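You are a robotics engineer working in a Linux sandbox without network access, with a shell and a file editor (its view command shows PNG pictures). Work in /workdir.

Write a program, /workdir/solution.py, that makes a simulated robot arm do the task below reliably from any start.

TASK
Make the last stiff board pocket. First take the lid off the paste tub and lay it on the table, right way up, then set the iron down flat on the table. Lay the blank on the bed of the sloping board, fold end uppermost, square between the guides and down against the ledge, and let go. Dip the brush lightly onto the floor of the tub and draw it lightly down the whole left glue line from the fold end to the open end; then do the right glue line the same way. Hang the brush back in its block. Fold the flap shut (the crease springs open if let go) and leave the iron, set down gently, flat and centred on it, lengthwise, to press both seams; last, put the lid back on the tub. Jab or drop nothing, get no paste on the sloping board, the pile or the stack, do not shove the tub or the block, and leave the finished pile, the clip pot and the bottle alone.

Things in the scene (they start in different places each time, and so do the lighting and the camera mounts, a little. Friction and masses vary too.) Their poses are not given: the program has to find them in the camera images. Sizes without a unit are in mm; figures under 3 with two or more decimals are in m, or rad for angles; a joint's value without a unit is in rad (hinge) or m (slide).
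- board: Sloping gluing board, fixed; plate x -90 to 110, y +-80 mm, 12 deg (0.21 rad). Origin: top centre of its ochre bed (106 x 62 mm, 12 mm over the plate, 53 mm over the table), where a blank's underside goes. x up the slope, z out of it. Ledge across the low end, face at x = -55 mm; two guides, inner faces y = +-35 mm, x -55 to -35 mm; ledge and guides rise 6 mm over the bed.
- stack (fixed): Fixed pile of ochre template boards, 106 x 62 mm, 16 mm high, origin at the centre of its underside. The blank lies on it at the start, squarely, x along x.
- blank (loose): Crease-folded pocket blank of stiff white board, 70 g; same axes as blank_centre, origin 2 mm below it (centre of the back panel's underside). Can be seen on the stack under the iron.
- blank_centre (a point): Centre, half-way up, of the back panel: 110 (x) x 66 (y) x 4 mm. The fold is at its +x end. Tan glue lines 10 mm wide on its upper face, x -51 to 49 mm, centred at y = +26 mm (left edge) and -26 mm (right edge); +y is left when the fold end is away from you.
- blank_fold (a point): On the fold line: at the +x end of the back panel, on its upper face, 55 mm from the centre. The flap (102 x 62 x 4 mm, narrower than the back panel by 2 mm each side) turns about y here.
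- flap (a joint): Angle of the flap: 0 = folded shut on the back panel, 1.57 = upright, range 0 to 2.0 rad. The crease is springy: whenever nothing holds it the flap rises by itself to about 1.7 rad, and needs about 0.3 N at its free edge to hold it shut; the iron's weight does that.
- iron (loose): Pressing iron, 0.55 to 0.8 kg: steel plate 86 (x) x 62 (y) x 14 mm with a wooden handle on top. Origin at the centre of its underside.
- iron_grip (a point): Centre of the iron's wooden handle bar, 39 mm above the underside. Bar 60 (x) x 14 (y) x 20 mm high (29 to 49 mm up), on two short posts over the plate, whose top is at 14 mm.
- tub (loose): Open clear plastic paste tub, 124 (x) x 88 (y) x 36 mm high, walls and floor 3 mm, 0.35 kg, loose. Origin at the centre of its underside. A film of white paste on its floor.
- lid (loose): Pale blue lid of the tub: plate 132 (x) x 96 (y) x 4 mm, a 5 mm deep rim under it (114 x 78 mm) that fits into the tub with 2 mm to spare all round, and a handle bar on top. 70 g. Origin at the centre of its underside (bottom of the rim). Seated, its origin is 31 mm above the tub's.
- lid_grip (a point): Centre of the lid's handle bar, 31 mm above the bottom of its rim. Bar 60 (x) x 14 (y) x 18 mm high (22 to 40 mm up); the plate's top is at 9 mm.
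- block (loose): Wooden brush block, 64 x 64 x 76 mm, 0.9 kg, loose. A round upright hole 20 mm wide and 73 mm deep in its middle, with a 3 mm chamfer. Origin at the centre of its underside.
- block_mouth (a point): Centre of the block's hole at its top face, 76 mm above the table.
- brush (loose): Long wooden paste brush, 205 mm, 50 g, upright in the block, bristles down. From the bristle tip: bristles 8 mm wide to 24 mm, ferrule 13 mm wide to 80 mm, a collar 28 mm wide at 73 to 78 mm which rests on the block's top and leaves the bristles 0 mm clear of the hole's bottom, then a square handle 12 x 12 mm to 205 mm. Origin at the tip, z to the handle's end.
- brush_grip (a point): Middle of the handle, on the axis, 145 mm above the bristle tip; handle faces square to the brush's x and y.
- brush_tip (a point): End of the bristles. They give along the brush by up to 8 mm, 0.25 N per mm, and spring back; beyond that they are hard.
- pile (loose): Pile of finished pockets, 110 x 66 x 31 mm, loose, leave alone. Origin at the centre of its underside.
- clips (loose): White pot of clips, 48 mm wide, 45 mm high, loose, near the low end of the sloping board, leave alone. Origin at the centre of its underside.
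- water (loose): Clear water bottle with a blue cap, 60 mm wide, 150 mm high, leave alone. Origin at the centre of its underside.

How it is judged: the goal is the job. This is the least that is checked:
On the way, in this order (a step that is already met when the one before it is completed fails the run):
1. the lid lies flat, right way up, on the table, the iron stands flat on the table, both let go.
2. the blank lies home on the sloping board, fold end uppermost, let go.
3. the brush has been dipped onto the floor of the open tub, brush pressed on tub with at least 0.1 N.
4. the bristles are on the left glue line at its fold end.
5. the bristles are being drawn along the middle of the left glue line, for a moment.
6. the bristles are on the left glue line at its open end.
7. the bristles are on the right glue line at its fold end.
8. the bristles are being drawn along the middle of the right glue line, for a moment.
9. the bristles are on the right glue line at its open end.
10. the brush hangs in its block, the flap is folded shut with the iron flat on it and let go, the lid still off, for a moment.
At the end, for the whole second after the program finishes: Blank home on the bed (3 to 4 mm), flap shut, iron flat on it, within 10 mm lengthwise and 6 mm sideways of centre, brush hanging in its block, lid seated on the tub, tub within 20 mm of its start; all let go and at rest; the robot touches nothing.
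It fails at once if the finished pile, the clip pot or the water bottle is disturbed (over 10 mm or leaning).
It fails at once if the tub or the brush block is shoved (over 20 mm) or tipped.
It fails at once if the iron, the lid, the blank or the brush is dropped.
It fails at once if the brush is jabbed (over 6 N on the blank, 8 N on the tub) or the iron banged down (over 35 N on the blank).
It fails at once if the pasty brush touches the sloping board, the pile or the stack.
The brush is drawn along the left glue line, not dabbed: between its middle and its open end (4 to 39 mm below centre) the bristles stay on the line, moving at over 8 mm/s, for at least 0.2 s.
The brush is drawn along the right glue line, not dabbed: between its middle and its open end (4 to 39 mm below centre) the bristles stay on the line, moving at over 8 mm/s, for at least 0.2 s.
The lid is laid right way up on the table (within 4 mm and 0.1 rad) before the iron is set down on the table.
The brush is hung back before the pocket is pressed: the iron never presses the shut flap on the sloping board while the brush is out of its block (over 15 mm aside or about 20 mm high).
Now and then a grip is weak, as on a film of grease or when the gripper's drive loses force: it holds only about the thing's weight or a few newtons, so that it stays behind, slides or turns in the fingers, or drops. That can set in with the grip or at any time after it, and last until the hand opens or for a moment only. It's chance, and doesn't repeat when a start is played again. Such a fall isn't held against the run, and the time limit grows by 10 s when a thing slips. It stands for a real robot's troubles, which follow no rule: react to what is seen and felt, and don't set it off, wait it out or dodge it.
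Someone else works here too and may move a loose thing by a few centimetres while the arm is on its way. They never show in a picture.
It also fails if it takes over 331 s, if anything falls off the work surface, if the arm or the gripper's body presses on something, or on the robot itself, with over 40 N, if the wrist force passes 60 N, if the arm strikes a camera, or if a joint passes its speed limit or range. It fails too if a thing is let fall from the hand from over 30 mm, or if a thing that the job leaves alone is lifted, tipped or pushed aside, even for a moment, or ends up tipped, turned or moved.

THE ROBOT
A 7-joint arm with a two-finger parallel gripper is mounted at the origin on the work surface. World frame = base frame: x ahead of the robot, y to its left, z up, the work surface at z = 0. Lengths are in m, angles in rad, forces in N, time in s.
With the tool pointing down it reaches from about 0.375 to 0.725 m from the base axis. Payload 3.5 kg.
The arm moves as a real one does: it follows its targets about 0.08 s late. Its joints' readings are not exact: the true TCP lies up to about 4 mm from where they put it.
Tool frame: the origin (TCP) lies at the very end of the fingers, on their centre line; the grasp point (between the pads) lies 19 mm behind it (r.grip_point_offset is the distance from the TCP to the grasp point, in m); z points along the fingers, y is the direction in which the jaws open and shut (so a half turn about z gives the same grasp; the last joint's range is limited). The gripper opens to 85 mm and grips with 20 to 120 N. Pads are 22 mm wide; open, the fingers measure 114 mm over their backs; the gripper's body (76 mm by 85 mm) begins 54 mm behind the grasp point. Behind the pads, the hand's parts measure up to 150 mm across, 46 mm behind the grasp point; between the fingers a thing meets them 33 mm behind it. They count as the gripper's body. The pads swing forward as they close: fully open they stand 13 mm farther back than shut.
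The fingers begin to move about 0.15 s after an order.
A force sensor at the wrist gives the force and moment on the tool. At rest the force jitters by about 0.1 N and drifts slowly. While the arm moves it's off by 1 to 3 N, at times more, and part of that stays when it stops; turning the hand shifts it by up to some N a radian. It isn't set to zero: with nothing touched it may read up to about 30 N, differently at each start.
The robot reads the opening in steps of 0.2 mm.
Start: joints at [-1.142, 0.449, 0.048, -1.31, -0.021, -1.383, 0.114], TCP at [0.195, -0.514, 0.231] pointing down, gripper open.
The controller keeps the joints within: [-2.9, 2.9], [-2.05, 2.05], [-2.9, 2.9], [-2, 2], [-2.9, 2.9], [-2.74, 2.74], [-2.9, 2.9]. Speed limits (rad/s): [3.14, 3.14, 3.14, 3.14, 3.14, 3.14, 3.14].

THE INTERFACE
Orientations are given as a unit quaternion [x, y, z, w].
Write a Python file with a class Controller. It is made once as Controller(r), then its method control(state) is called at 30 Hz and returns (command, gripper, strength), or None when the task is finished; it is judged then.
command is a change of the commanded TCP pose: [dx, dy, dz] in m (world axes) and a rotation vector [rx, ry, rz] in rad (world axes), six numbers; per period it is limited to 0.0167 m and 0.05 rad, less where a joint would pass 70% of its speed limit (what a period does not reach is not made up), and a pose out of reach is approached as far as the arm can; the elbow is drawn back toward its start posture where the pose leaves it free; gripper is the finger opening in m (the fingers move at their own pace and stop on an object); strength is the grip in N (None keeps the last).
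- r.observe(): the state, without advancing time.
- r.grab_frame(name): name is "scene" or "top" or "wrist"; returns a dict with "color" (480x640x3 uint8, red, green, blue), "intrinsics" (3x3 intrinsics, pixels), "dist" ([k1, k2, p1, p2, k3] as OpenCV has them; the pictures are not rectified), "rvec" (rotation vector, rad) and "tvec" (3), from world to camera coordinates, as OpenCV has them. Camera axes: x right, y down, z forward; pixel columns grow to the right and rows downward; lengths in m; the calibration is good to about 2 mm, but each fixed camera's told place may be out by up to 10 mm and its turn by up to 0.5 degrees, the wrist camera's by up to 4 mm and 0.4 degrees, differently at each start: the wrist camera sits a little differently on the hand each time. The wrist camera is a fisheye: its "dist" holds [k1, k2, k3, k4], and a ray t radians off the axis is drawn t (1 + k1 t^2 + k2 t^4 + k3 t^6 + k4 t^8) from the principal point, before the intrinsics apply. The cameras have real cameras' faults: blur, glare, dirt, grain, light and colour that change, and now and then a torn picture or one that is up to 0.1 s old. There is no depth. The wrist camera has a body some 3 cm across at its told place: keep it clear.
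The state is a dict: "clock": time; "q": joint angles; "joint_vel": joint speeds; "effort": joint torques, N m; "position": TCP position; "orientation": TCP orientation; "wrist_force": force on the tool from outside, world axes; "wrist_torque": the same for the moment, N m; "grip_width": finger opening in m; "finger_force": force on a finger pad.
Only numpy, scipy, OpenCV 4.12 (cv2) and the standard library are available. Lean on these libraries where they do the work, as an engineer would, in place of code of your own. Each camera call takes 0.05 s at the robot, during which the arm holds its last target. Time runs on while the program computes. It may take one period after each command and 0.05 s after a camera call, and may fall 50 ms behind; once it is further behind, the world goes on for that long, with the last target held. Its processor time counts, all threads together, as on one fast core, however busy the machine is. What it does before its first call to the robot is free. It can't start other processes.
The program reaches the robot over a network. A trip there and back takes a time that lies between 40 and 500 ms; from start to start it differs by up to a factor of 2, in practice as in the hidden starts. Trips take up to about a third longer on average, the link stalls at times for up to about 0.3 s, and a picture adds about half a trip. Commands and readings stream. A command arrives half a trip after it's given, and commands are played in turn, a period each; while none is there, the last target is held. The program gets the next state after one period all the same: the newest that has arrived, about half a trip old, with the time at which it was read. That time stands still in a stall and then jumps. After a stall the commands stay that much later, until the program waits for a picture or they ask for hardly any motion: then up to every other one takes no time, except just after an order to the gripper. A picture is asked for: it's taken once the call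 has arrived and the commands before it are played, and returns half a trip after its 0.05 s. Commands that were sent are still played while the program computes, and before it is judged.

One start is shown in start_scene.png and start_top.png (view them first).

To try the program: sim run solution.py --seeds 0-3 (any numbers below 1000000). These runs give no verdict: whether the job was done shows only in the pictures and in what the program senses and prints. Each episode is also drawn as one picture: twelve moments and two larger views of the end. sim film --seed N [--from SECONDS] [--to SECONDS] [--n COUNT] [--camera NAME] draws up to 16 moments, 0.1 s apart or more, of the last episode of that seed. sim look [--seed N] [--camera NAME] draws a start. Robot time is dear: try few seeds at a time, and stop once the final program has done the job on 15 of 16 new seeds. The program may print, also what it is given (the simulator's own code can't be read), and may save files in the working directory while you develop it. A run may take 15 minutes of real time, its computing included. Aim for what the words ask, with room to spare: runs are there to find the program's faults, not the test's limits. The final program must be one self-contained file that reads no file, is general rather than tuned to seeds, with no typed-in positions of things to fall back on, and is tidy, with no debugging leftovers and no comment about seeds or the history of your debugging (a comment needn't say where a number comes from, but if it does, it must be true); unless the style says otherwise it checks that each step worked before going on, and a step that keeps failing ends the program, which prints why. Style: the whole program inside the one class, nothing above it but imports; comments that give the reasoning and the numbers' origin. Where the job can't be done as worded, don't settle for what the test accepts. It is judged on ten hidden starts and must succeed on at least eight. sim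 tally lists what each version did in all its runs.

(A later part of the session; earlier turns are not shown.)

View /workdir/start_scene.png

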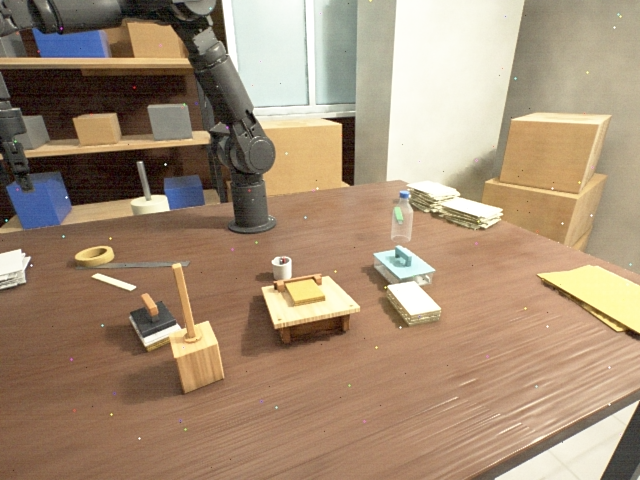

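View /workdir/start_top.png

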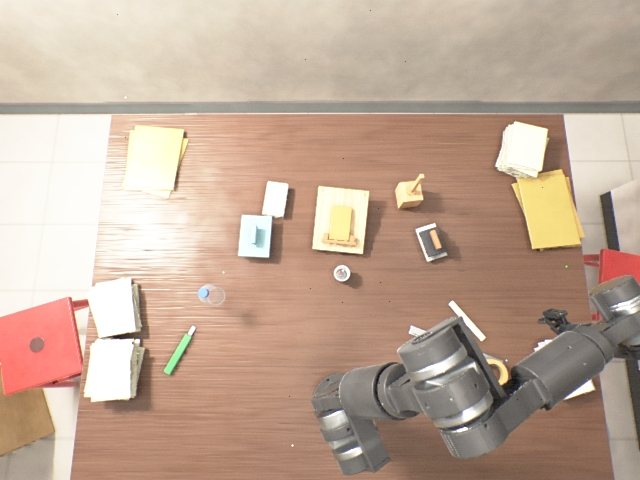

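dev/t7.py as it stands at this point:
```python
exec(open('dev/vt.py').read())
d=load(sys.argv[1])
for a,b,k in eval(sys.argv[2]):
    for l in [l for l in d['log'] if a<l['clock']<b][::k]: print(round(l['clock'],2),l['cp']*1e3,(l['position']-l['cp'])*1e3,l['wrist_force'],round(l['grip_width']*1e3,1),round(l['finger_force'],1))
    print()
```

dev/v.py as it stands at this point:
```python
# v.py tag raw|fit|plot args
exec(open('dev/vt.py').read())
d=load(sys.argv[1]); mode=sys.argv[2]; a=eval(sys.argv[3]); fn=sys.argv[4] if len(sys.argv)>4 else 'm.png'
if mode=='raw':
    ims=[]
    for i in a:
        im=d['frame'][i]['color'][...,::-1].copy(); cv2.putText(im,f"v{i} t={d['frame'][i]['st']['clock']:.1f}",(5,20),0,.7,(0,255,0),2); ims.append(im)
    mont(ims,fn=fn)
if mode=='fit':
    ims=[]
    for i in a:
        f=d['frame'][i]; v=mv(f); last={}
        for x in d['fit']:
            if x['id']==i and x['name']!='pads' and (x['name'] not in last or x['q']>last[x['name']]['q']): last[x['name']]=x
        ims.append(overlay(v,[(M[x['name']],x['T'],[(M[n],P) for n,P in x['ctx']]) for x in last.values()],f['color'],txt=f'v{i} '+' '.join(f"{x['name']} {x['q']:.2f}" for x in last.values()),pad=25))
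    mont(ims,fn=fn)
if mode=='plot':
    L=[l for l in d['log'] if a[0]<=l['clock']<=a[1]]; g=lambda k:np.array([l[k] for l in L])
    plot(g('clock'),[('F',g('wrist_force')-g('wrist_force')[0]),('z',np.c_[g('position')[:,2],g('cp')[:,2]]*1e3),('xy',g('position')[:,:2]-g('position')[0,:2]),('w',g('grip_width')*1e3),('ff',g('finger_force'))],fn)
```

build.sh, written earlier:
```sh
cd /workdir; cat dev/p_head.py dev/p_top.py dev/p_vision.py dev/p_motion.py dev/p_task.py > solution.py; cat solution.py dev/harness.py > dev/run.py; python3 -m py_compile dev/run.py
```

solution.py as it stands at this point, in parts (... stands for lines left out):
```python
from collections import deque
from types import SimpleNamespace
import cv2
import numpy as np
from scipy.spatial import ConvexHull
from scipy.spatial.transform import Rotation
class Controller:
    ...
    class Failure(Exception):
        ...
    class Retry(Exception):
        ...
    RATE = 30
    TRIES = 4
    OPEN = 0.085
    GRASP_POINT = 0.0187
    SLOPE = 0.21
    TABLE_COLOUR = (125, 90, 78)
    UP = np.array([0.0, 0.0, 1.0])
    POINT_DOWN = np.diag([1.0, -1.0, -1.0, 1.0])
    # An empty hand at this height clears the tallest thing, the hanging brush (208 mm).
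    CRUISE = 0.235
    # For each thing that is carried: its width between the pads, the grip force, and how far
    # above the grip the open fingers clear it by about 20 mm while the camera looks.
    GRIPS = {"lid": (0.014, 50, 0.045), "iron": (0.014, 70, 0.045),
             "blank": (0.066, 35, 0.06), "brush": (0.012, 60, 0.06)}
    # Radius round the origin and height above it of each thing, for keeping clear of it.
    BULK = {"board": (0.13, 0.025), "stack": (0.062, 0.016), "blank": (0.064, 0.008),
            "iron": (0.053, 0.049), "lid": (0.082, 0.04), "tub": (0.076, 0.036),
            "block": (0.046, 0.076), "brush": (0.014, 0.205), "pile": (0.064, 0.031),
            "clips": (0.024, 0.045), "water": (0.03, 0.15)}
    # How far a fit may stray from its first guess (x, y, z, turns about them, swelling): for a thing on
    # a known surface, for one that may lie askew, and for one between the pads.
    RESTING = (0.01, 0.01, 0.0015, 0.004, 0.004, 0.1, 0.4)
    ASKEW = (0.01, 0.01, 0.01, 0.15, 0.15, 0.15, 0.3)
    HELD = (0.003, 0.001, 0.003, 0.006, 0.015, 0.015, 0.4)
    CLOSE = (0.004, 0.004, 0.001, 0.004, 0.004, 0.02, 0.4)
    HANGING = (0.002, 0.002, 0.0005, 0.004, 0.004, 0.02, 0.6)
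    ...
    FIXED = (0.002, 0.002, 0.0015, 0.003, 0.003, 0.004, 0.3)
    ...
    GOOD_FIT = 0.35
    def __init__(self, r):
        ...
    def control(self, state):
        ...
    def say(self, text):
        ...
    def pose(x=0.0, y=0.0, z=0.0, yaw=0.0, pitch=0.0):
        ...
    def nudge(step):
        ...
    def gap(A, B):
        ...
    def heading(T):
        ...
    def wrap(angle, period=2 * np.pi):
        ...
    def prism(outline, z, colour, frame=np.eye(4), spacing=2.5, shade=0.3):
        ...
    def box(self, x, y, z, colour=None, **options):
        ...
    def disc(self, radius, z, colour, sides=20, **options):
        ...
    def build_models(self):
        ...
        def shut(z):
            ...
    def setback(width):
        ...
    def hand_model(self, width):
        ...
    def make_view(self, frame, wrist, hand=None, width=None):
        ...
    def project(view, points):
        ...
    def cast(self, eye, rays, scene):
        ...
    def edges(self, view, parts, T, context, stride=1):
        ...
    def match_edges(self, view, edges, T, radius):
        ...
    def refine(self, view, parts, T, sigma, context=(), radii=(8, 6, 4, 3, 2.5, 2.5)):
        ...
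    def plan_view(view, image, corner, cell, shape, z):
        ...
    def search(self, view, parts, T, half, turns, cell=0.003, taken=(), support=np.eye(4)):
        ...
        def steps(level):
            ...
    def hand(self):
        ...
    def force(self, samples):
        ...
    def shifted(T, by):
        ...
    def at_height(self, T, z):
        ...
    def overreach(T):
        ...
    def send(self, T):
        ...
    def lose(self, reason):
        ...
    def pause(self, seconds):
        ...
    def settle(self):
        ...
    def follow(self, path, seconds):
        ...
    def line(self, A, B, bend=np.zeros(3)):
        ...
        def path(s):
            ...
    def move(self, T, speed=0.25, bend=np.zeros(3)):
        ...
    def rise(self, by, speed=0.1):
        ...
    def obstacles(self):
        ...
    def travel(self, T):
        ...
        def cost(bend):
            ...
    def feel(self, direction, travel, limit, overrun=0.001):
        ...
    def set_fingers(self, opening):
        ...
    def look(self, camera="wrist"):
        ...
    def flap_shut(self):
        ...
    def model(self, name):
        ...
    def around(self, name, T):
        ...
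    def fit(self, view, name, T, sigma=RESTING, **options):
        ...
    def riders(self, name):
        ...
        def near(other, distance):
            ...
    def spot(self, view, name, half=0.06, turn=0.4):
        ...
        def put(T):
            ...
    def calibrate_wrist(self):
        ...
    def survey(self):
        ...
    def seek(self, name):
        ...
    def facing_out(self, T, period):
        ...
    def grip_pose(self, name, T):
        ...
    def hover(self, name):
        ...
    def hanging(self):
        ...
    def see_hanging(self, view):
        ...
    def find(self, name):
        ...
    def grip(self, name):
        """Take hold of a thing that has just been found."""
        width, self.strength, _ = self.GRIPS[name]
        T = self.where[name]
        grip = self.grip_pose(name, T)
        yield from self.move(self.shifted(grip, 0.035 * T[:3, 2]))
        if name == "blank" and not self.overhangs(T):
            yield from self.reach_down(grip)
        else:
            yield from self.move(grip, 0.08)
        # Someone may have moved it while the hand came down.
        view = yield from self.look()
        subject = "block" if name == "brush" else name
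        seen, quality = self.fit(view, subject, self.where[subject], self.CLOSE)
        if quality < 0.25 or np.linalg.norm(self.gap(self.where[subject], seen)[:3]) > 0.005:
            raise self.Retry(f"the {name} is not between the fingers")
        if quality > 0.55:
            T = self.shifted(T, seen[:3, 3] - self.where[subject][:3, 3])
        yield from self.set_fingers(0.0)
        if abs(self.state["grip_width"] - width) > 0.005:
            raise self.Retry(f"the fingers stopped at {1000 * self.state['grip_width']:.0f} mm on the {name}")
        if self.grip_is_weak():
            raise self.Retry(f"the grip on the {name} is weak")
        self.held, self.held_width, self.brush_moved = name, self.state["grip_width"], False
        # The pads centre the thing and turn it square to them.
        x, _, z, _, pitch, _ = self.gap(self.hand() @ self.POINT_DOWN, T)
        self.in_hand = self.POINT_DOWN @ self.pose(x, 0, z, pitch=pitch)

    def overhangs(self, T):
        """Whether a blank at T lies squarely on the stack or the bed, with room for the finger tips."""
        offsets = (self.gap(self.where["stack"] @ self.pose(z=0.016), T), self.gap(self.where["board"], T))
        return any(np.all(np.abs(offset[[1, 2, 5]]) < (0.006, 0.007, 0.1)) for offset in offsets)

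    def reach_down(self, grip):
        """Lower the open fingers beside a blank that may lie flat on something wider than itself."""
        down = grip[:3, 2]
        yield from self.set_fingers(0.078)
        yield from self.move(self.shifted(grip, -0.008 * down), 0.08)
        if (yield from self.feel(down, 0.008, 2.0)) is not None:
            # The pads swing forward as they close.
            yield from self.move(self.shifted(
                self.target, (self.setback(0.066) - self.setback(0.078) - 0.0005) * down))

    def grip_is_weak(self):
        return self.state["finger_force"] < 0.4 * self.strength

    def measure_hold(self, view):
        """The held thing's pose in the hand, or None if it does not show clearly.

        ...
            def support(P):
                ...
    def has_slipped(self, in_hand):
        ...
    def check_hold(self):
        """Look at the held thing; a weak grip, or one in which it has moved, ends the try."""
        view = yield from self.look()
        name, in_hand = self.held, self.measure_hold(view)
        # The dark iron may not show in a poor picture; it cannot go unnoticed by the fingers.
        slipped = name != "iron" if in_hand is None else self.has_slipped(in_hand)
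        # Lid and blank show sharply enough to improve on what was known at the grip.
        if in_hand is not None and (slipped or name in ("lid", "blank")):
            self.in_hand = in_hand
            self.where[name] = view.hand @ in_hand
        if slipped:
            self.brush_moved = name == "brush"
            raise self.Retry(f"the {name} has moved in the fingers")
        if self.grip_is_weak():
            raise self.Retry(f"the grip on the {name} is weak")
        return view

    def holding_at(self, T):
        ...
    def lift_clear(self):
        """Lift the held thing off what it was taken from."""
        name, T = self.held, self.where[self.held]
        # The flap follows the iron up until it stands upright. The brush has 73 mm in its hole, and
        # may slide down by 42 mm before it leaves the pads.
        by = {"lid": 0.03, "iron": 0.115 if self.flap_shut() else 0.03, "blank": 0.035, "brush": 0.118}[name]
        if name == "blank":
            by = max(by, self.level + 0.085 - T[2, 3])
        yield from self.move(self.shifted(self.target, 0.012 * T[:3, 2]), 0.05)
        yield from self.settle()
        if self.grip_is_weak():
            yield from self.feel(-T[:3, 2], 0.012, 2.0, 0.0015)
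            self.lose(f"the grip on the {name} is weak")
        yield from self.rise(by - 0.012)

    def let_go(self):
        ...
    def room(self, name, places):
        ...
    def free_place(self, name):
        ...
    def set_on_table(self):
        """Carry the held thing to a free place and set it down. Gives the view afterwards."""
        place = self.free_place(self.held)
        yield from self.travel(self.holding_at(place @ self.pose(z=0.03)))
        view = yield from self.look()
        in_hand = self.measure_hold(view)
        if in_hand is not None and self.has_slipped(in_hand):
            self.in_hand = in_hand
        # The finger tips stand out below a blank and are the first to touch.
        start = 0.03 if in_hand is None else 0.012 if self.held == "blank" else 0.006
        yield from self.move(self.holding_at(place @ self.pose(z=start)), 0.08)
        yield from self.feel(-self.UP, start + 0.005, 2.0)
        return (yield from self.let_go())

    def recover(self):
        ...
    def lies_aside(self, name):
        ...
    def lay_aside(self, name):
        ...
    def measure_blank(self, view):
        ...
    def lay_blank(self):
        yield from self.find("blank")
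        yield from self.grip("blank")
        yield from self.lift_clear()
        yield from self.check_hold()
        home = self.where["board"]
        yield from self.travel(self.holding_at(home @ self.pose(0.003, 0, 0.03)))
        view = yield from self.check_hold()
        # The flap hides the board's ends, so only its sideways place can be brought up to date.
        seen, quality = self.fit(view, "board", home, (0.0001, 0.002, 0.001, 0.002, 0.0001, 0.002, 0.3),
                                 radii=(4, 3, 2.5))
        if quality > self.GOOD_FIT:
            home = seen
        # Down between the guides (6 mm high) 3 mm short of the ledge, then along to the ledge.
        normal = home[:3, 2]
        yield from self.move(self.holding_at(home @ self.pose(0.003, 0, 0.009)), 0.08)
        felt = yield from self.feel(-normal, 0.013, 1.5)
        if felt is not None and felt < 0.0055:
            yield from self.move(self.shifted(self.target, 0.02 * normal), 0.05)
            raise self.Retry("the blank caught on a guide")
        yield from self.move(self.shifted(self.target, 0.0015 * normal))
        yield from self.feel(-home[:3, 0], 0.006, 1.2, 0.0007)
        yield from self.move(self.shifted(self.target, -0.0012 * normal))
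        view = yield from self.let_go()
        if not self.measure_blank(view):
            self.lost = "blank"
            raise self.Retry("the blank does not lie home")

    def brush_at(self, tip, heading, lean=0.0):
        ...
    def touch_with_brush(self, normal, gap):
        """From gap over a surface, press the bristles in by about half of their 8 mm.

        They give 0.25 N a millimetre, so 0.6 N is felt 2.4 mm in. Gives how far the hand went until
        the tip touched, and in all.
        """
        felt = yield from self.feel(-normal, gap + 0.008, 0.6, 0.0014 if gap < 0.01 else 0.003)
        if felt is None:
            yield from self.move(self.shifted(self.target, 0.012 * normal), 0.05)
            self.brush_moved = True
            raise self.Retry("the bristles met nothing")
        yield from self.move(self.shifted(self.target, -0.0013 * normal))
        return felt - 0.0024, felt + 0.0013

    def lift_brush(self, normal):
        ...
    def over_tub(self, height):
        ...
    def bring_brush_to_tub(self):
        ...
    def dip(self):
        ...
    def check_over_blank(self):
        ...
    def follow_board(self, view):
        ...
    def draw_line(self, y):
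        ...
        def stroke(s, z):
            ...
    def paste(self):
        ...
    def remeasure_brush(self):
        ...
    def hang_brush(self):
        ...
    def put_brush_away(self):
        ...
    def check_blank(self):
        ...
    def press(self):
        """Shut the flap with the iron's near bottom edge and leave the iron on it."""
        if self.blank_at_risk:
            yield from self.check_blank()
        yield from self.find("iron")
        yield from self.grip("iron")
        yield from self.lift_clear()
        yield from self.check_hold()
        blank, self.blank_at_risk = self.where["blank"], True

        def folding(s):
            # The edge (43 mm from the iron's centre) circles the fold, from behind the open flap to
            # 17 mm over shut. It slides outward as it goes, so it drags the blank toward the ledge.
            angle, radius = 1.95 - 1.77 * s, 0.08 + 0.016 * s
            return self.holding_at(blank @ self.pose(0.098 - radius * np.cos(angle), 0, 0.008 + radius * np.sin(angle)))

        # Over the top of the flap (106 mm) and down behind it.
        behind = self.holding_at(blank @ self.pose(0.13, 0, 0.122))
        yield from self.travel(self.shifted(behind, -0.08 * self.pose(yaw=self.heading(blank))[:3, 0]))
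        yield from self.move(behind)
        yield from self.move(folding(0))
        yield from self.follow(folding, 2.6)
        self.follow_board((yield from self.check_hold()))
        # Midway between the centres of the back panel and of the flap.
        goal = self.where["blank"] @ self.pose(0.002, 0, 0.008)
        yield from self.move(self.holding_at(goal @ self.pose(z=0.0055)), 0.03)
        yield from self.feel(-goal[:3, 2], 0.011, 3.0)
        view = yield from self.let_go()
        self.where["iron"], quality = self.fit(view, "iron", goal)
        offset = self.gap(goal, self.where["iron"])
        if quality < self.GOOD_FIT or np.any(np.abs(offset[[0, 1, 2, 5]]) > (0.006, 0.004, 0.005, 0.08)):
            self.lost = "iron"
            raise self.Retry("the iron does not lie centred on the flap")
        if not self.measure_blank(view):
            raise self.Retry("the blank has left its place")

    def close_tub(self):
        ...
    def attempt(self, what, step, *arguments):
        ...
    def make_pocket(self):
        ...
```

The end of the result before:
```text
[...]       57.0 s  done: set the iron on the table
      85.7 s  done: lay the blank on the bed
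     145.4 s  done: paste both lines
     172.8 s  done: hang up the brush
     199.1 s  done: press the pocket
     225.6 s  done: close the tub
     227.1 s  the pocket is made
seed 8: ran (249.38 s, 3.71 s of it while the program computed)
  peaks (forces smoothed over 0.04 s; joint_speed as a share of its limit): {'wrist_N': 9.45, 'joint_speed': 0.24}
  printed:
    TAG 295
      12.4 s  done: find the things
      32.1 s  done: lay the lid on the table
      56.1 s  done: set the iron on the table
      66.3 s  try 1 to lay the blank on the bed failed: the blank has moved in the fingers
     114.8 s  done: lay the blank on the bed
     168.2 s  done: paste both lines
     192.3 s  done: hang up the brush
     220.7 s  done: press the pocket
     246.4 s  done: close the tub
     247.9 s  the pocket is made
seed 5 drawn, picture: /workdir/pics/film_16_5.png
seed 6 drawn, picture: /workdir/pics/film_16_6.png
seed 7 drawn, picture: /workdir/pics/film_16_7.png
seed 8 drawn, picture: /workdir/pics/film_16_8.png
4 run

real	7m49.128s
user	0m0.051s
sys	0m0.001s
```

```bash
cd /workdir; cat > dev/sum.py <<'E'
import sys,re
for t in sys.argv[1:]:
    print('==',t); best={}; L=open(f'data/run_{t}.txt').read().split('\n'); out=[]
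    for l in L:
        m=re.search(r'v(\d+) fit (.*) q=([\d.]+)',l)
        if m:
            k=(m[1],m[2])
            if k not in best: best[k]=len(out); out.append((float(m[3]),l))
            elif float(m[3])>out[best[k]][0]: out[best[k]]=(float(m[3]),l)
        elif 'search' not in l and 'force' not in l: out.append((0,l))
    for _,l in out: print(re.sub(r'  +',' ',l))
E
python3 dev/sum.py 295; grep -hE "stroke|feel" data/run_{4317,9668,5062}.txt; python3 dev/t7.py 295 "[(62,67,4)]"; python3 dev/v.py 295 raw "[16,17,18,19,20,21]"
```

View /workdir/m.png

```text
== 295
 5.6 v1 fit board q=0.62 [536.3 28.2 52. 5.8 -12. 0.2] d=[ -2.8 8.6 -0.4 -0.4 0.1 -18.8]
 5.6 v1 fit lid q=0.79 [ 458. -274.7 30.5 -10.4 0. 0. ] d=[-7.7 8. -0.5 0.6 0.2 17.7]
 5.6 v1 fit pile q=0.85 [641.2 220.4 -0.8 17.9 0. 0.1] d=[-1.4 5. -0.8 1.4 0.2 12.5]
 5.6 v1 fit block q=0.87 [ 626.8 -208.2 -0.6 -11.4 -0. -0. ] d=[-0.9 2.3 -0.6 -0.4 -0.5 31.4]
 5.6 v1 fit iron q=0.72 [502.3 267.5 24.2 -6.2 -0. -0. ] d=[-2.1 3.3 0.2 -0.1 -0.3 -8.7]
 8.4 v2 fit pads q=0.71 [ 539.8 21.8 149.4 7. -0.3 -179.9] d=[-1.7 -0.7 0.5 -0. -0. 0. ]
 9.5 v3 fit pads q=0.49 [ 539.2 21.9 149.8 7. -0.2 -179.9] d=[-2. -1. 0.1 0. 0. -0. ]
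 10.6 v4 fit pads q=0.80 [ 538.4 21.8 149. 7. -0.2 -180. ] d=[-2.8 -1. 1. -0.2 -0. 0.1]
 12.4 v5 fit board q=0.74 [538.3 28.5 51.4 5.7 -12.1 0. ] d=[ 1.6 0.1 -2. -0.1 -0.6 -0.7]
 12.4 >> done: find the things
 16.8 v6 fit lid q=1.00 [ 464.5 -275.2 29.2 -10.6 0.1 0. ] d=[ 6.5 0.6 -0.2 0.1 1.4 -2.8]
 18.8 v7 fit lid q=1.00 [ 464.5 -275.2 29. -10.5 0.1 0. ] d=[ 0. 0. -0.2 0.1 1.8 1.6]
 22.2 v8 fit lid q=1.00 [ 464.7 -275.4 59.4 -10.7 0.3 -0. ] d=[ 0.5 -0. 0.2 0.1 4.7 -1.5]
 24.8 v9 fit lid q=1.00 [ 430.1 -454.8 28.1 -10.5 0.2 0. ] d=[0.2 0.1 0.1 0.2 3.2 2.5]
 29.8 feel lid travel=11.0 felt=6.25 lag=0.50 took 4.5
 32.1 v10 fit lid q=1.00 [ 429.9 -454.9 -2.1 -10.8 0. -0. ] d=[-0.2 0.2 -0.2 0.1 1. -1.2]
 32.1 >> done: lay the lid on the table
 38.6 v11 fit iron q=0.69 [500.5 268. 20.9 -5.5 -0.1 -0.1] d=[-1.8 0.3 -1.5 -1.1 -2. 12. ]
 38.6 v11 fit shut blank q=0.88 [501.3 268.5 13.5 -5.8 0. -0. ] d=[ 0.7 0.5 0.6 -0. 0.7 -4.1]
 40.6 v12 fit iron q=0.63 [499.7 268. 20.1 -6.1 -0. -0.2] d=[-0.8 -0.1 -0.8 -2.7 -0.1 -9.9]
 47.8 v13 fit iron q=0.66 [517.5 409.1 29.5 -5.9 -0.1 0.1] d=[ 2.6 -1.5 0.6 0.8 -0.4 -6.8]
 53.8 feel iron travel=11.0 felt=7.97 lag=0.50 took 5.5
 56.1 v14 fit iron q=0.57 [515. 410.9 -4.5 -5.5 -0.1 -0.1] d=[ -0.2 0.8 -0.7 -1.3 -0.2 -78.1]
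 56.1 >> done: set the iron on the table
 60.6 v15 fit blank q=0.72 [502.5 268.3 14.8 -6. 0.1 -0. ] d=[ 1.2 -0. 1.3 -0.1 1.3 -4.5]
 62.7 v16 fit blank q=0.69 [502.5 268.4 14.8 -6.1 0. 0. ] d=[-0. 0. 0. 0.6 0.2 -0.3]
 66.3 v17 fit blank q=0.69 [502.9 268.6 79.6 -6.4 3.6 0. ] d=[ 1.4 0.1 4.2 1.2 1.7 -5.8]
 66.3 >> try 1 to lay the blank on the bed failed: the blank has moved in the fingers
 71.0 v18 fit blank q=0.73 [395.3 489.4 28.4 -6.5 0.1 0. ] d=[ 0.1 -0.3 0.1 1.2 3.3 -1.1]
 77.8 feel blank travel=17.0 felt=10.19 lag=0.50 took 6.4
 82.4 v20 fit blank q=0.71 [394. 489.3 -1.8 -6.4 0. 0. ] d=[ 1.8 -0.9 -0.2 0.1 0.2 -88.7]
 85.0 v21 fit blank q=0.70 [394.7 490.1 -1.1 -6.5 0.1 -0. ] d=[ 0.7 0.9 0.7 -0.2 1.4 -2.4]
 91.5 feel None travel=8.0 felt=7.48 lag=0.48 took 4.8
 92.7 v22 fit blank q=0.70 [394.8 490.2 -1.4 -6.5 0. 0. ] d=[ 0. 0.2 -0.2 0.7 0.4 0. ]
 96.4 v23 fit blank q=0.74 [394.5 489.7 82.4 -6.6 0.1 0. ] d=[-0. -0.3 -0.1 0.8 0.8 -0.8]
 102.5 v24 fit blank q=0.76 [534.5 27.8 82.2 5.8 -12. 0.1] d=[-0. -0.1 0.6 1. 0.5 0.9]
 102.5 v24 fit board q=0.90 [538.3 28.6 51.1 5.7 -12.1 0. ] d=[-0. 0.1 -0.3 0.1 -0. 0.2]
 108.5 feel blank travel=13.0 felt=7.27 lag=0.48 took 5.5
 112.4 feel blank travel=6.0 felt=2.95 lag=0.48 took 3.8
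 114.8 v25 fit board q=0.73 [538.3 28.7 52.1 5.7 -12. -0. ] d=[ 0.2 0.2 0.6 -0.4 0.7 0.1]
 114.8 v25 fit blank q=0.69 [538.2 28.7 52. 5.6 -12. 0. ] d=[-0.1 0.1 -0.1 0.5 0.8 -2.2]
 114.8 >> done: lay the blank on the bed
 118.8 v26 fit block q=0.72 [ 632.5 -206.9 -1.9 -12. 0.1 -0. ] d=[ 2.4 -0.7 -0.3 -0. 1.1 -10.5]
 118.8 v26 fit brush q=0.63 [ 633.7 -206.3 1.1 -12.2 0. -0. ] d=[ 1. 0.9 -0. -0.5 0.8 -3.1]
 120.8 v27 fit block q=0.99 [ 632.5 -206.8 -1.9 -12.1 0.2 0.1] d=[-0.1 0.1 -0.1 1.1 3.2 -2.6]
 127.5 v28 fit tub q=0.95 [ 465.1 -274.6 -2.3 -10.5 0. 0. ] d=[ 0.5 0.6 -0.5 0. 0.2 -78.8]
 129.1 v29 fit held brush q=0.97 [ 455.6 -273.3 51.3 5.7 0. 0. ] d=[ 0.2 -0.8 -0. 0.1 0. -0. ]
 134.3 feel brush travel=16.0 felt=9.51 lag=0.49 took 4.4
 141.1 v30 fit held brush q=0.97 [521.5 25.7 78.8 5.8 -8.5 -0. ] d=[-0.4 -1.1 0. 0.1 0. -0. ]
 141.1 v30 fit board q=0.78 [538. 28.6 52.2 5.8 -12. -0. ] d=[-0.3 -0. 0.2 0. 0. 0.2]
 146.8 feel brush travel=14.0 felt=8.43 lag=0.51 took 4.6
 150.4 stroke Fn [0.96 1.11 0.84 0.63 1.19 0.86 0.71 0.43] y [26. 26.04 26.07 25.96 25.93 26. 25.93 26.09] z [ 0.7 0.76 0.48 -0.19 -0.57 0.26 0.81 1.35]
 154.5 v31 fit held brush q=0.96 [522. 26.9 79.1 5.8 -8.6 0. ] d=[ 0. -0.4 0. 0. 0. -0. ]
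 154.5 v31 fit board q=0.79 [538. 28.6 52.2 5.8 -12. -0. ] d=[-0. 0. 0.1 -0. -0. 0.1]
 160.4 feel brush travel=14.0 felt=8.3 lag=0.51 took 4.9
 164.2 stroke Fn [0.86 0.75 0.93 0.43 0.45 0.22 0.31 0.64] y [-25.87 -25.76 -25.64 -26.07 -26.13 -26.08 -26.02 -26.02] z [ 0.1 -0.07 -0.45 0.72 0.85 0.85 1.2 0.49]
 168.2 v32 fit held brush q=0.97 [522.3 25.3 79.2 5.7 -8.6 -0. ] d=[ 0.1 -1. -0. 0.1 0. 0. ]
 168.2 v32 fit board q=0.80 [538.1 28.6 52.2 5.8 -12. -0. ] d=[ 0.1 0. -0.1 0. 0.1 0.8]
 168.2 >> done: paste both lines
 172.2 v33 fit block q=0.84 [ 632. -206.7 -2.1 -11.9 0.1 -0. ] d=[-0.5 0.1 -0.2 -0. 2. 0.8]
 186.1 feel brush travel=73.0 felt=None lag=0.51 took 13.5
 189.9 feel brush travel=12.0 felt=4.97 lag=0.51 took 3.8
 192.3 v34 fit block q=0.86 [ 632.3 -206.7 -2.3 -11.9 0.1 -0. ] d=[ 0.2 0.1 -0.3 -0.1 1.7 0.1]
 192.3 v34 fit brush q=0.67 [ 632.2 -206.5 0.7 -12.2 -0. 0. ] d=[-0.1 0.3 -0. 0.2 -0.1 -4.8]
 192.3 >> done: hang up the brush
 197.5 v35 fit iron q=0.59 [515.3 410.8 -4.3 -5.3 0. -0.1] d=[ 0.3 -0.1 0.3 -1.3 0. 3.8]
 199.4 v36 fit iron q=0.55 [515.1 410.8 -4.5 -5.6 0. -0.1] d=[-0.1 0.1 -0.2 -1.4 0.2 -6.2]
 203.4 v37 fit iron q=0.64 [517.1 409.8 26.9 -5.8 -0.7 0.1] d=[ 2.3 -0.9 1.4 1.3 -12.5 -9. ]
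 212.7 v38 fit iron q=0.76 [537.9 28.4 80.6 5.1 -11.3 0.1] d=[ 2.3 -0.5 2.7 -0.4 11.9 -8.8]
 212.7 v38 fit board q=0.94 [538.6 28.6 51.1 5.8 -12. -0. ] d=[ 0.3 -0.1 -1.2 -0.3 1.2 -0.5]
 218.3 feel iron travel=11.0 felt=7.79 lag=0.47 took 4.9
 220.7 v39 fit iron q=0.73 [540.6 28.3 60.4 5.2 -12. 0. ] d=[ 1.9 -0.6 0.7 -0.5 -0.1 -7.5]
 220.7 v39 fit board q=0.85 [538.3 28.5 52.8 5.7 -11.9 -0.1] d=[ 0. -0.1 1.7 -0.6 0.6 -0.7]
 220.7 v39 fit shut blank q=0.96 [538.2 29. 51.9 5.7 -11.9 -0. ] d=[-0.2 0.5 -0.9 0.2 -0. -1.5]
 220.7 >> done: press the pocket
 225.3 v40 fit tub q=0.96 [ 464. -275.4 -1.8 -10.7 0.1 -0. ] d=[-0.9 -1. 0.5 -0.5 1.9 -2.2]
 229.8 v41 fit lid q=1.00 [ 429.9 -454.9 -2.2 -10.8 0. 0. ] d=[-0. -0. -0.1 0.3 0.9 0.4]
 231.6 v42 fit lid q=1.00 [ 429.9 -455. -2.3 -10.8 0.1 0. ] d=[ 0.1 -0. -0.1 0. 1.4 0.4]
 236.5 v43 fit lid q=1.00 [ 441.9 -397.9 59.6 -10.7 0.2 -0. ] d=[ 0.6 0.4 0.7 0.2 4. -0.6]
 236.5 v43 fit tub q=0.95 [ 467.1 -274.6 -2.6 -10.4 0.2 -0. ] d=[ 2.9 1.4 -0.9 -0.3 3.8 4.4]
 244.1 feel lid travel=13.0 felt=8.7 lag=0.49 took 6.0
 246.4 v44 fit lid q=1.00 [ 463.5 -275.6 28.8 -10.9 0.2 0. ] d=[-0.4 -0.3 -0.6 0.1 4. -3.3]
 246.4 >> done: close the tub
 247.9 >> the pocket is made

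  31.6   feel lid travel=11.0 felt=7.39 lag=0.57 took 5.8
  54.7   feel iron travel=11.0 felt=5.16 lag=0.55 took 4.4
  78.3   feel blank travel=13.0 felt=7.52 lag=0.54 took 6.3
  82.4   feel blank travel=6.0 felt=2.73 lag=0.54 took 4.0
 108.5   feel brush travel=16.0 felt=9.59 lag=0.57 took 5.8
 121.1   feel brush travel=14.0 felt=6.83 lag=0.57 took 4.5
 124.8   stroke Fn [0.91 0.91 1.02 1.26 0.94 0.94 1.04 0.98] y [26.09 26.06 25.79 25.73 26.09 26.16 26.14 26.17] z [2.54 2.14 1.65 1.12 1.96 2.18 2.24 2.57]
 134.0   feel brush travel=14.0 felt=6.83 lag=0.57 took 4.1
 137.7   stroke Fn [0.81 1.07 1.22 0.55 0.49 0.65 0.88 0.85] y [-26.   -26.02 -26.35 -25.95 -25.82 -25.86 -25.9  -25.88] z [2.14 1.79 0.21 1.54 2.35 2.37 2.37 2.63]
 161.5   feel brush travel=73.0 felt=None lag=0.57 took 15.1
 165.7   feel brush travel=12.0 felt=4.81 lag=0.57 took 4.2
 190.6   feel iron travel=11.0 felt=3.61 lag=0.55 took 3.5
 218.4   feel lid travel=13.0 felt=8.97 lag=0.58 took 7.1
  30.4   feel lid travel=11.0 felt=6.83 lag=0.52 took 5.2
  52.9   feel iron travel=11.0 felt=3.7 lag=0.50 took 3.3
  75.9   feel blank travel=13.0 felt=7.32 lag=0.50 took 5.7
  79.9   feel blank travel=6.0 felt=2.87 lag=0.50 took 3.8
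 102.2   feel brush travel=16.0 felt=10.82 lag=0.48 took 5.3
 114.8   feel brush travel=14.0 felt=8.69 lag=0.52 took 4.8
 118.5   stroke Fn [0.84 1.05 0.96 0.97 0.92 0.95 0.82 0.84] y [25.99 26.07 25.99 25.66 26.06 26.09 26.13 26.16] z [ 0.76  0.34 -0.14 -0.85 -0.06  0.33  0.6   0.86]
 128.3   feel brush travel=14.0 felt=9.3 lag=0.48 took 4.5
 131.9   stroke Fn [0.97 1.1  1.13 0.59 0.51 0.98 0.78 0.74] y [-26.05 -26.   -26.11 -25.9  -25.89 -25.93 -25.92 -25.94] z [-0.66 -0.99 -1.8  -0.42 -0.12 -0.18  0.07 -0.12]
 153.5   feel brush travel=73.0 felt=None lag=0.48 took 13.1
 157.2   feel brush travel=12.0 felt=5.2 lag=0.48 took 3.7
 185.6   feel iron travel=11.0 felt=5.03 lag=0.50 took 4.2
 212.4   feel lid travel=13.0 felt=9.33 lag=0.54 took 6.7
  31.6   feel lid travel=11.0 felt=6.64 lag=0.59 took 5.6
  54.6   feel iron travel=11.0 felt=4.87 lag=0.57 took 4.3
  79.5   feel blank travel=13.0 felt=9.13 lag=0.55 took 7.0
  83.3   feel blank travel=6.0 felt=2.37 lag=0.55 took 3.7
 109.7   feel brush travel=16.0 felt=10.18 lag=0.58 took 5.8
 122.8   feel brush travel=14.0 felt=8.46 lag=0.58 took 5.4
 126.5   stroke Fn [0.88 1.02 0.94 0.8  0.53 0.92 0.92 0.96] y [25.87 25.84 25.59 26.16 26.28 26.19 26.09 26.05] z [ 0.42  0.32 -0.07  0.62  0.69  0.51  0.35  0.37]
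 137.4   feel brush travel=14.0 felt=8.74 lag=0.59 took 5.4
 141.1   stroke Fn [0.87 0.81 1.03 0.73 0.56 0.65 0.88 0.59] y [-26.01 -26.   -26.55 -25.96 -25.76 -25.75 -25.83 -25.87] z [ 0.15  0.12 -1.69 -0.28  0.42  0.55  0.46  0.59]
 165.5   feel brush travel=73.0 felt=None lag=0.58 took 15.4
 170.1   feel brush travel=12.0 felt=5.45 lag=0.58 took 4.6
 196.7   feel iron travel=11.0 felt=4.15 lag=0.55 took 4.7
 223.2   feel lid travel=13.0 felt=9.46 lag=0.53 took 6.5
62.02 [502.49 268.33   3.32] [-0.2   0.12 12.76] [ 0.07  1.11 15.37] 84.9 0.0
62.15 [502.49 268.33   3.32] [-0.34  0.11  4.29] [ 0.45  0.84 15.11] 84.9 0.0
62.29 [502.43 268.31   3.22] [-0.25  0.04 -0.07] [ 0.48  1.32 14.99] 84.9 0.0
62.84 [502.43 268.31   3.22] [-0.05 -0.03 -0.1 ] [ 0.41  1.05 15.25] 84.9 0.0
62.96 [502.43 268.31   3.22] [-0.05 -0.04 -0.1 ] [ 0.37  1.16 15.29] 84.9 0.0
63.08 [502.43 268.31   3.22] [-0.05 -0.03 -0.1 ] [ 0.45  0.97 15.28] 84.9 0.0
63.21 [502.43 268.31   3.22] [-0.02 -0.1  -0.08] [ 0.57  1.11 15.26] 71.7 0.0
63.34 [502.43 268.31   3.22] [0.21 0.   0.21] [ 0.43  0.89 24.58] 64.6 38.1
63.51 [502.43 268.31   3.22] [0.22 0.   0.22] [ 0.6   0.92 24.47] 64.6 38.1
63.63 [502.43 268.31   6.83] [ 0.19  0.03 -3.6 ] [ 0.44  1.08 14.85] 65.6 11.0
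63.77 [502.43 268.31  13.03] [ 0.17  0.08 -9.81] [ 0.6   0.84 14.98] 65.8 6.1
63.87 [502.43 268.31  15.22] [  0.11   0.12 -12.02] [ 0.6   0.99 15.  ] 65.8 6.0
64.05 [502.43 268.31  15.22] [-0.62 -0.3  -8.64] [ 0.66  1.26 14.6 ] 65.8 5.8
64.17 [502.43 268.31  15.22] [-0.08 -0.16 -2.38] [ 0.66  1.19 15.06] 64.4 40.1
64.32 [502.43 268.31  15.22] [-0.02 -0.11 -0.64] [ 0.33  0.96 14.5 ] 64.4 40.1
64.45 [502.43 268.31  15.22] [-0.01 -0.13 -0.41] [ 0.59  1.13 14.51] 64.4 40.1
64.58 [502.43 268.31  15.22] [ 0.07 -0.13 -0.2 ] [ 0.61  0.94 14.61] 64.4 40.1
64.72 [502.43 268.31  16.18] [ 0.05 -0.02 -1.05] [ 0.59  1.07 14.51] 64.4 40.1
64.84 [502.43 268.31  22.87] [ 0.04  0.02 -7.69] [ 0.46  1.04 14.61] 64.4 40.1
64.97 [502.43 268.31  33.9 ] [  0.04   0.03 -18.7 ] [ 0.53  1.07 14.53] 64.4 40.1
65.11 [502.43 268.31  46.78] [ -0.22  -0.11 -29.19] [ 0.49  1.12 14.38] 64.4 40.1
65.23 [502.43 268.31  59.04] [ -0.03  -0.02 -35.97] [ 0.4   1.21 14.85] 64.4 40.1
65.35 [502.43 268.31  68.21] [ -0.82  -0.63 -39.68] [ 0.55  1.13 13.61] 64.4 40.1
65.47 [502.43 268.31  71.82] [ -0.45  -0.6  -31.42] [ 0.31  1.13 14.41] 64.4 40.2
65.63 [502.43 268.31  71.82] [ -0.01  -0.48 -16.13] [ 0.74  0.98 14.78] 64.4 40.2
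65.73 [502.43 268.31  71.82] [ 0.15 -0.5  -7.98] [ 0.71  0.82 14.54] 64.4 40.2
66.76 [502.36 268.42  71.85] [ 0.05 -0.09  0.03] [ 0.6   0.94 14.59] 64.4 40.2
66.91 [502.36 268.42  71.85] [ 0.04 -0.08  0.02] [ 0.52  1.02 14.68] 64.4 40.2
```

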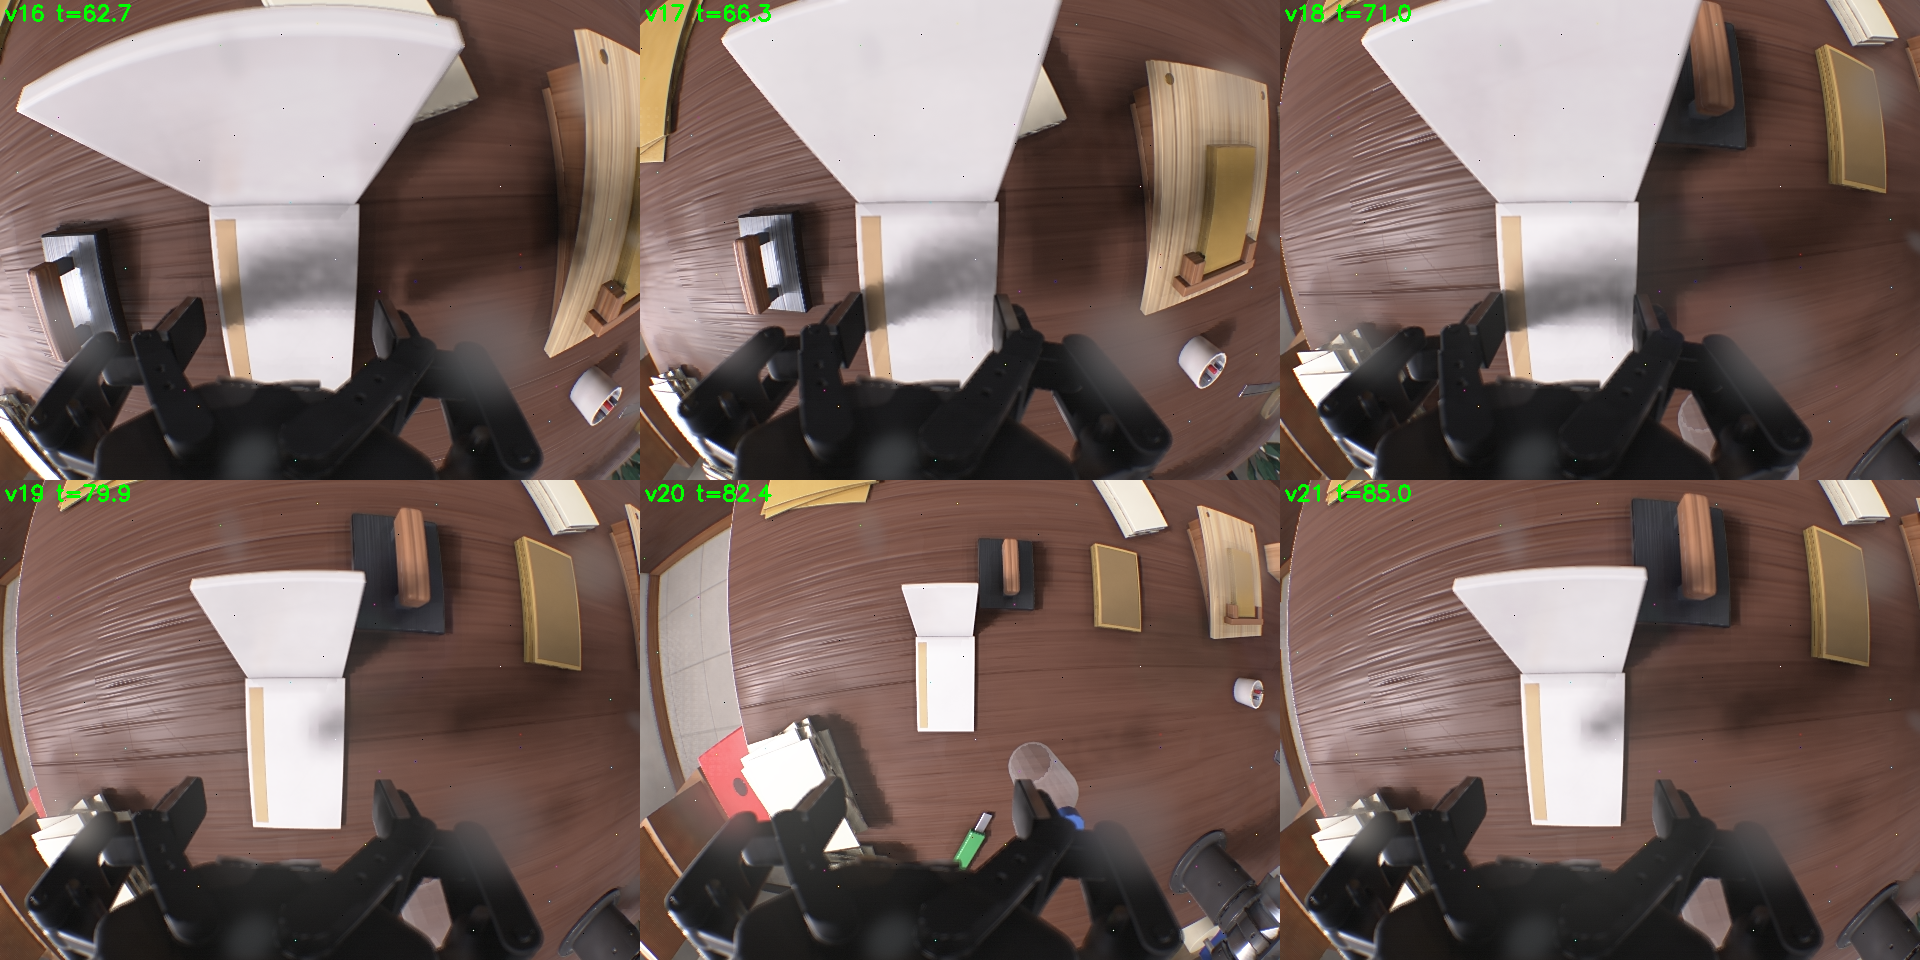

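```bash
cd /workdir; python3 - <<'E'
exec(open('dev/ed.py').read())
sub(To,'"water": (0.03, 0.15)}','"water": (0.045, 0.15)}',"    # Radius round the origin and height above it of each thing, for keeping clear of it.","    # Radius round the origin and height above it of each thing, for keeping clear of it. The bottle\n    # is found only by the top camera and gets 15 mm more.")
between(Ta,'    def overhangs','    def grip_is_weak','''    def reach_down(self, grip):
        """Lower the open fingers beside the blank, which may lie on something wider than itself."""
        down = grip[:3, 2]
        self.opening = 0.08
        yield from self.move(self.shifted(grip, -0.006 * down), 0.08)
        if (yield from self.feel(down, 0.006, 2.0, 0.0015)) is not None:
            # The pads swing forward as they close.
            yield from self.move(self.shifted(self.target, (self.setback(0.066) - self.setback(0.08) - 0.0005) * down))

''')
sub(Ta,'if name == "blank" and not self.overhangs(T):','if name == "blank":',
'''        if slipped:
            self.brush_moved = name == "brush"
            raise self.Retry(f"the {name} has moved in the fingers")
''','''        # A small slip of the others is simply allowed for.
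        if slipped and (name == "brush" or in_hand is None or abs(self.gap(self.POINT_DOWN, in_hand)[4]) > 0.12):
            self.brush_moved = name == "brush"
            raise self.Retry(f"the {name} has moved in the fingers")
''',
'''        yield from self.move(self.shifted(self.target, -0.0013 * normal))
        return felt - 0.0024, felt + 0.0013''','''        yield from self.move(self.shifted(self.target, -0.0017 * normal))
        return felt - 0.0024, felt + 0.0017''',
'''else 0.012 if self.held == "blank" else 0.006''','''else 0.012 if self.held == "blank" else 0.007''',
"start + 0.005, 2.0)","start + 0.006, 2.0)",
"home @ self.pose(0.003, 0, 0.009)), 0.08)\n        felt = yield from self.feel(-normal, 0.013, 1.5)\n        if felt is not None and felt < 0.0055:","home @ self.pose(0.003, 0, 0.01)), 0.08)\n        felt = yield from self.feel(-normal, 0.014, 1.5)\n        if felt is not None and felt < 0.006:",
"goal @ self.pose(z=0.0055)), 0.03)\n        yield from self.feel(-goal[:3, 2], 0.011, 3.0)","goal @ self.pose(z=0.007)), 0.03)\n        yield from self.feel(-goal[:3, 2], 0.013, 3.0)")
E
sh dev/build.sh; time sim run dev/run.py --seeds 9-12
```

```text
seed 9: ran (223.32 s, 2.92 s of it while the program computed)
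  peaks (forces smoothed over 0.04 s; joint_speed as a share of its limit): {'wrist_N': 12.03, 'joint_speed': 0.22}
  printed:
    TAG 9521
      12.1 s  done: find the things
      33.1 s  done: lay the lid on the table
      56.9 s  done: set the iron on the table
      88.1 s  done: lay the blank on the bed
     140.7 s  done: paste both lines
     165.1 s  done: hang up the brush
     193.6 s  done: press the pocket
     220.2 s  done: close the tub
     221.7 s  the pocket is made
seed 10: ran (234.31 s, 2.96 s of it while the program computed)
  peaks (forces smoothed over 0.04 s; joint_speed as a share of its limit): {'wrist_N': 10.55, 'joint_speed': 0.29}
  printed:
    TAG 5970
      12.7 s  done: find the things
      34.3 s  done: lay the lid on the table
      57.9 s  done: set the iron on the table
      90.1 s  done: lay the blank on the bed
     149.3 s  done: paste both lines
     178.2 s  done: hang up the brush
     204.6 s  done: press the pocket
     231.1 s  done: close the tub
     232.7 s  the pocket is made
seed 11: ran (212.65 s, 3.67 s of it while the program computed)
  peaks (forces smoothed over 0.04 s; joint_speed as a share of its limit): {'wrist_N': 11.45, 'joint_speed': 0.31}
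  printed:
    TAG 14188
      11.7 s  done: find the things
      32.0 s  done: lay the lid on the table
      54.6 s  done: set the iron on the table
      83.3 s  done: lay the blank on the bed
     134.1 s  done: paste both lines
     156.9 s  done: hang up the brush
     184.4 s  done: press the pocket
     209.7 s  done: close the tub
     211.1 s  the pocket is made
seed 12: ran (275.0 s, 4.73 s of it while the program computed)
  peaks (forces smoothed over 0.04 s; joint_speed as a share of its limit): {'wrist_N': 16.87, 'joint_speed': 0.31}
  printed:
    TAG 7112
      11.9 s  done: find the things
      31.0 s  done: lay the lid on the table
      53.0 s  done: set the iron on the table
      82.3 s  done: lay the blank on the bed
     135.8 s  done: paste both lines
     158.5 s  done: hang up the brush
     183.9 s  done: press the pocket
     206.4 s  try 1 to close the tub failed: the lid is not seated
     228.4 s  try 2 to close the tub failed: the lid is not seated
     250.3 s  try 3 to close the tub failed: the lid is not seated
     272.1 s  done: close the tub
     273.5 s  the pocket is made
seed 9 drawn, picture: /workdir/pics/film_20_9.png
seed 10 drawn, picture: /workdir/pics/film_20_10.png
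seed 11 drawn, picture: /workdir/pics/film_20_11.png
seed 12 drawn, picture: /workdir/pics/film_20_12.png
4 run

real	7m51.573s
user	0m0.035s
sys	0m0.023s
```

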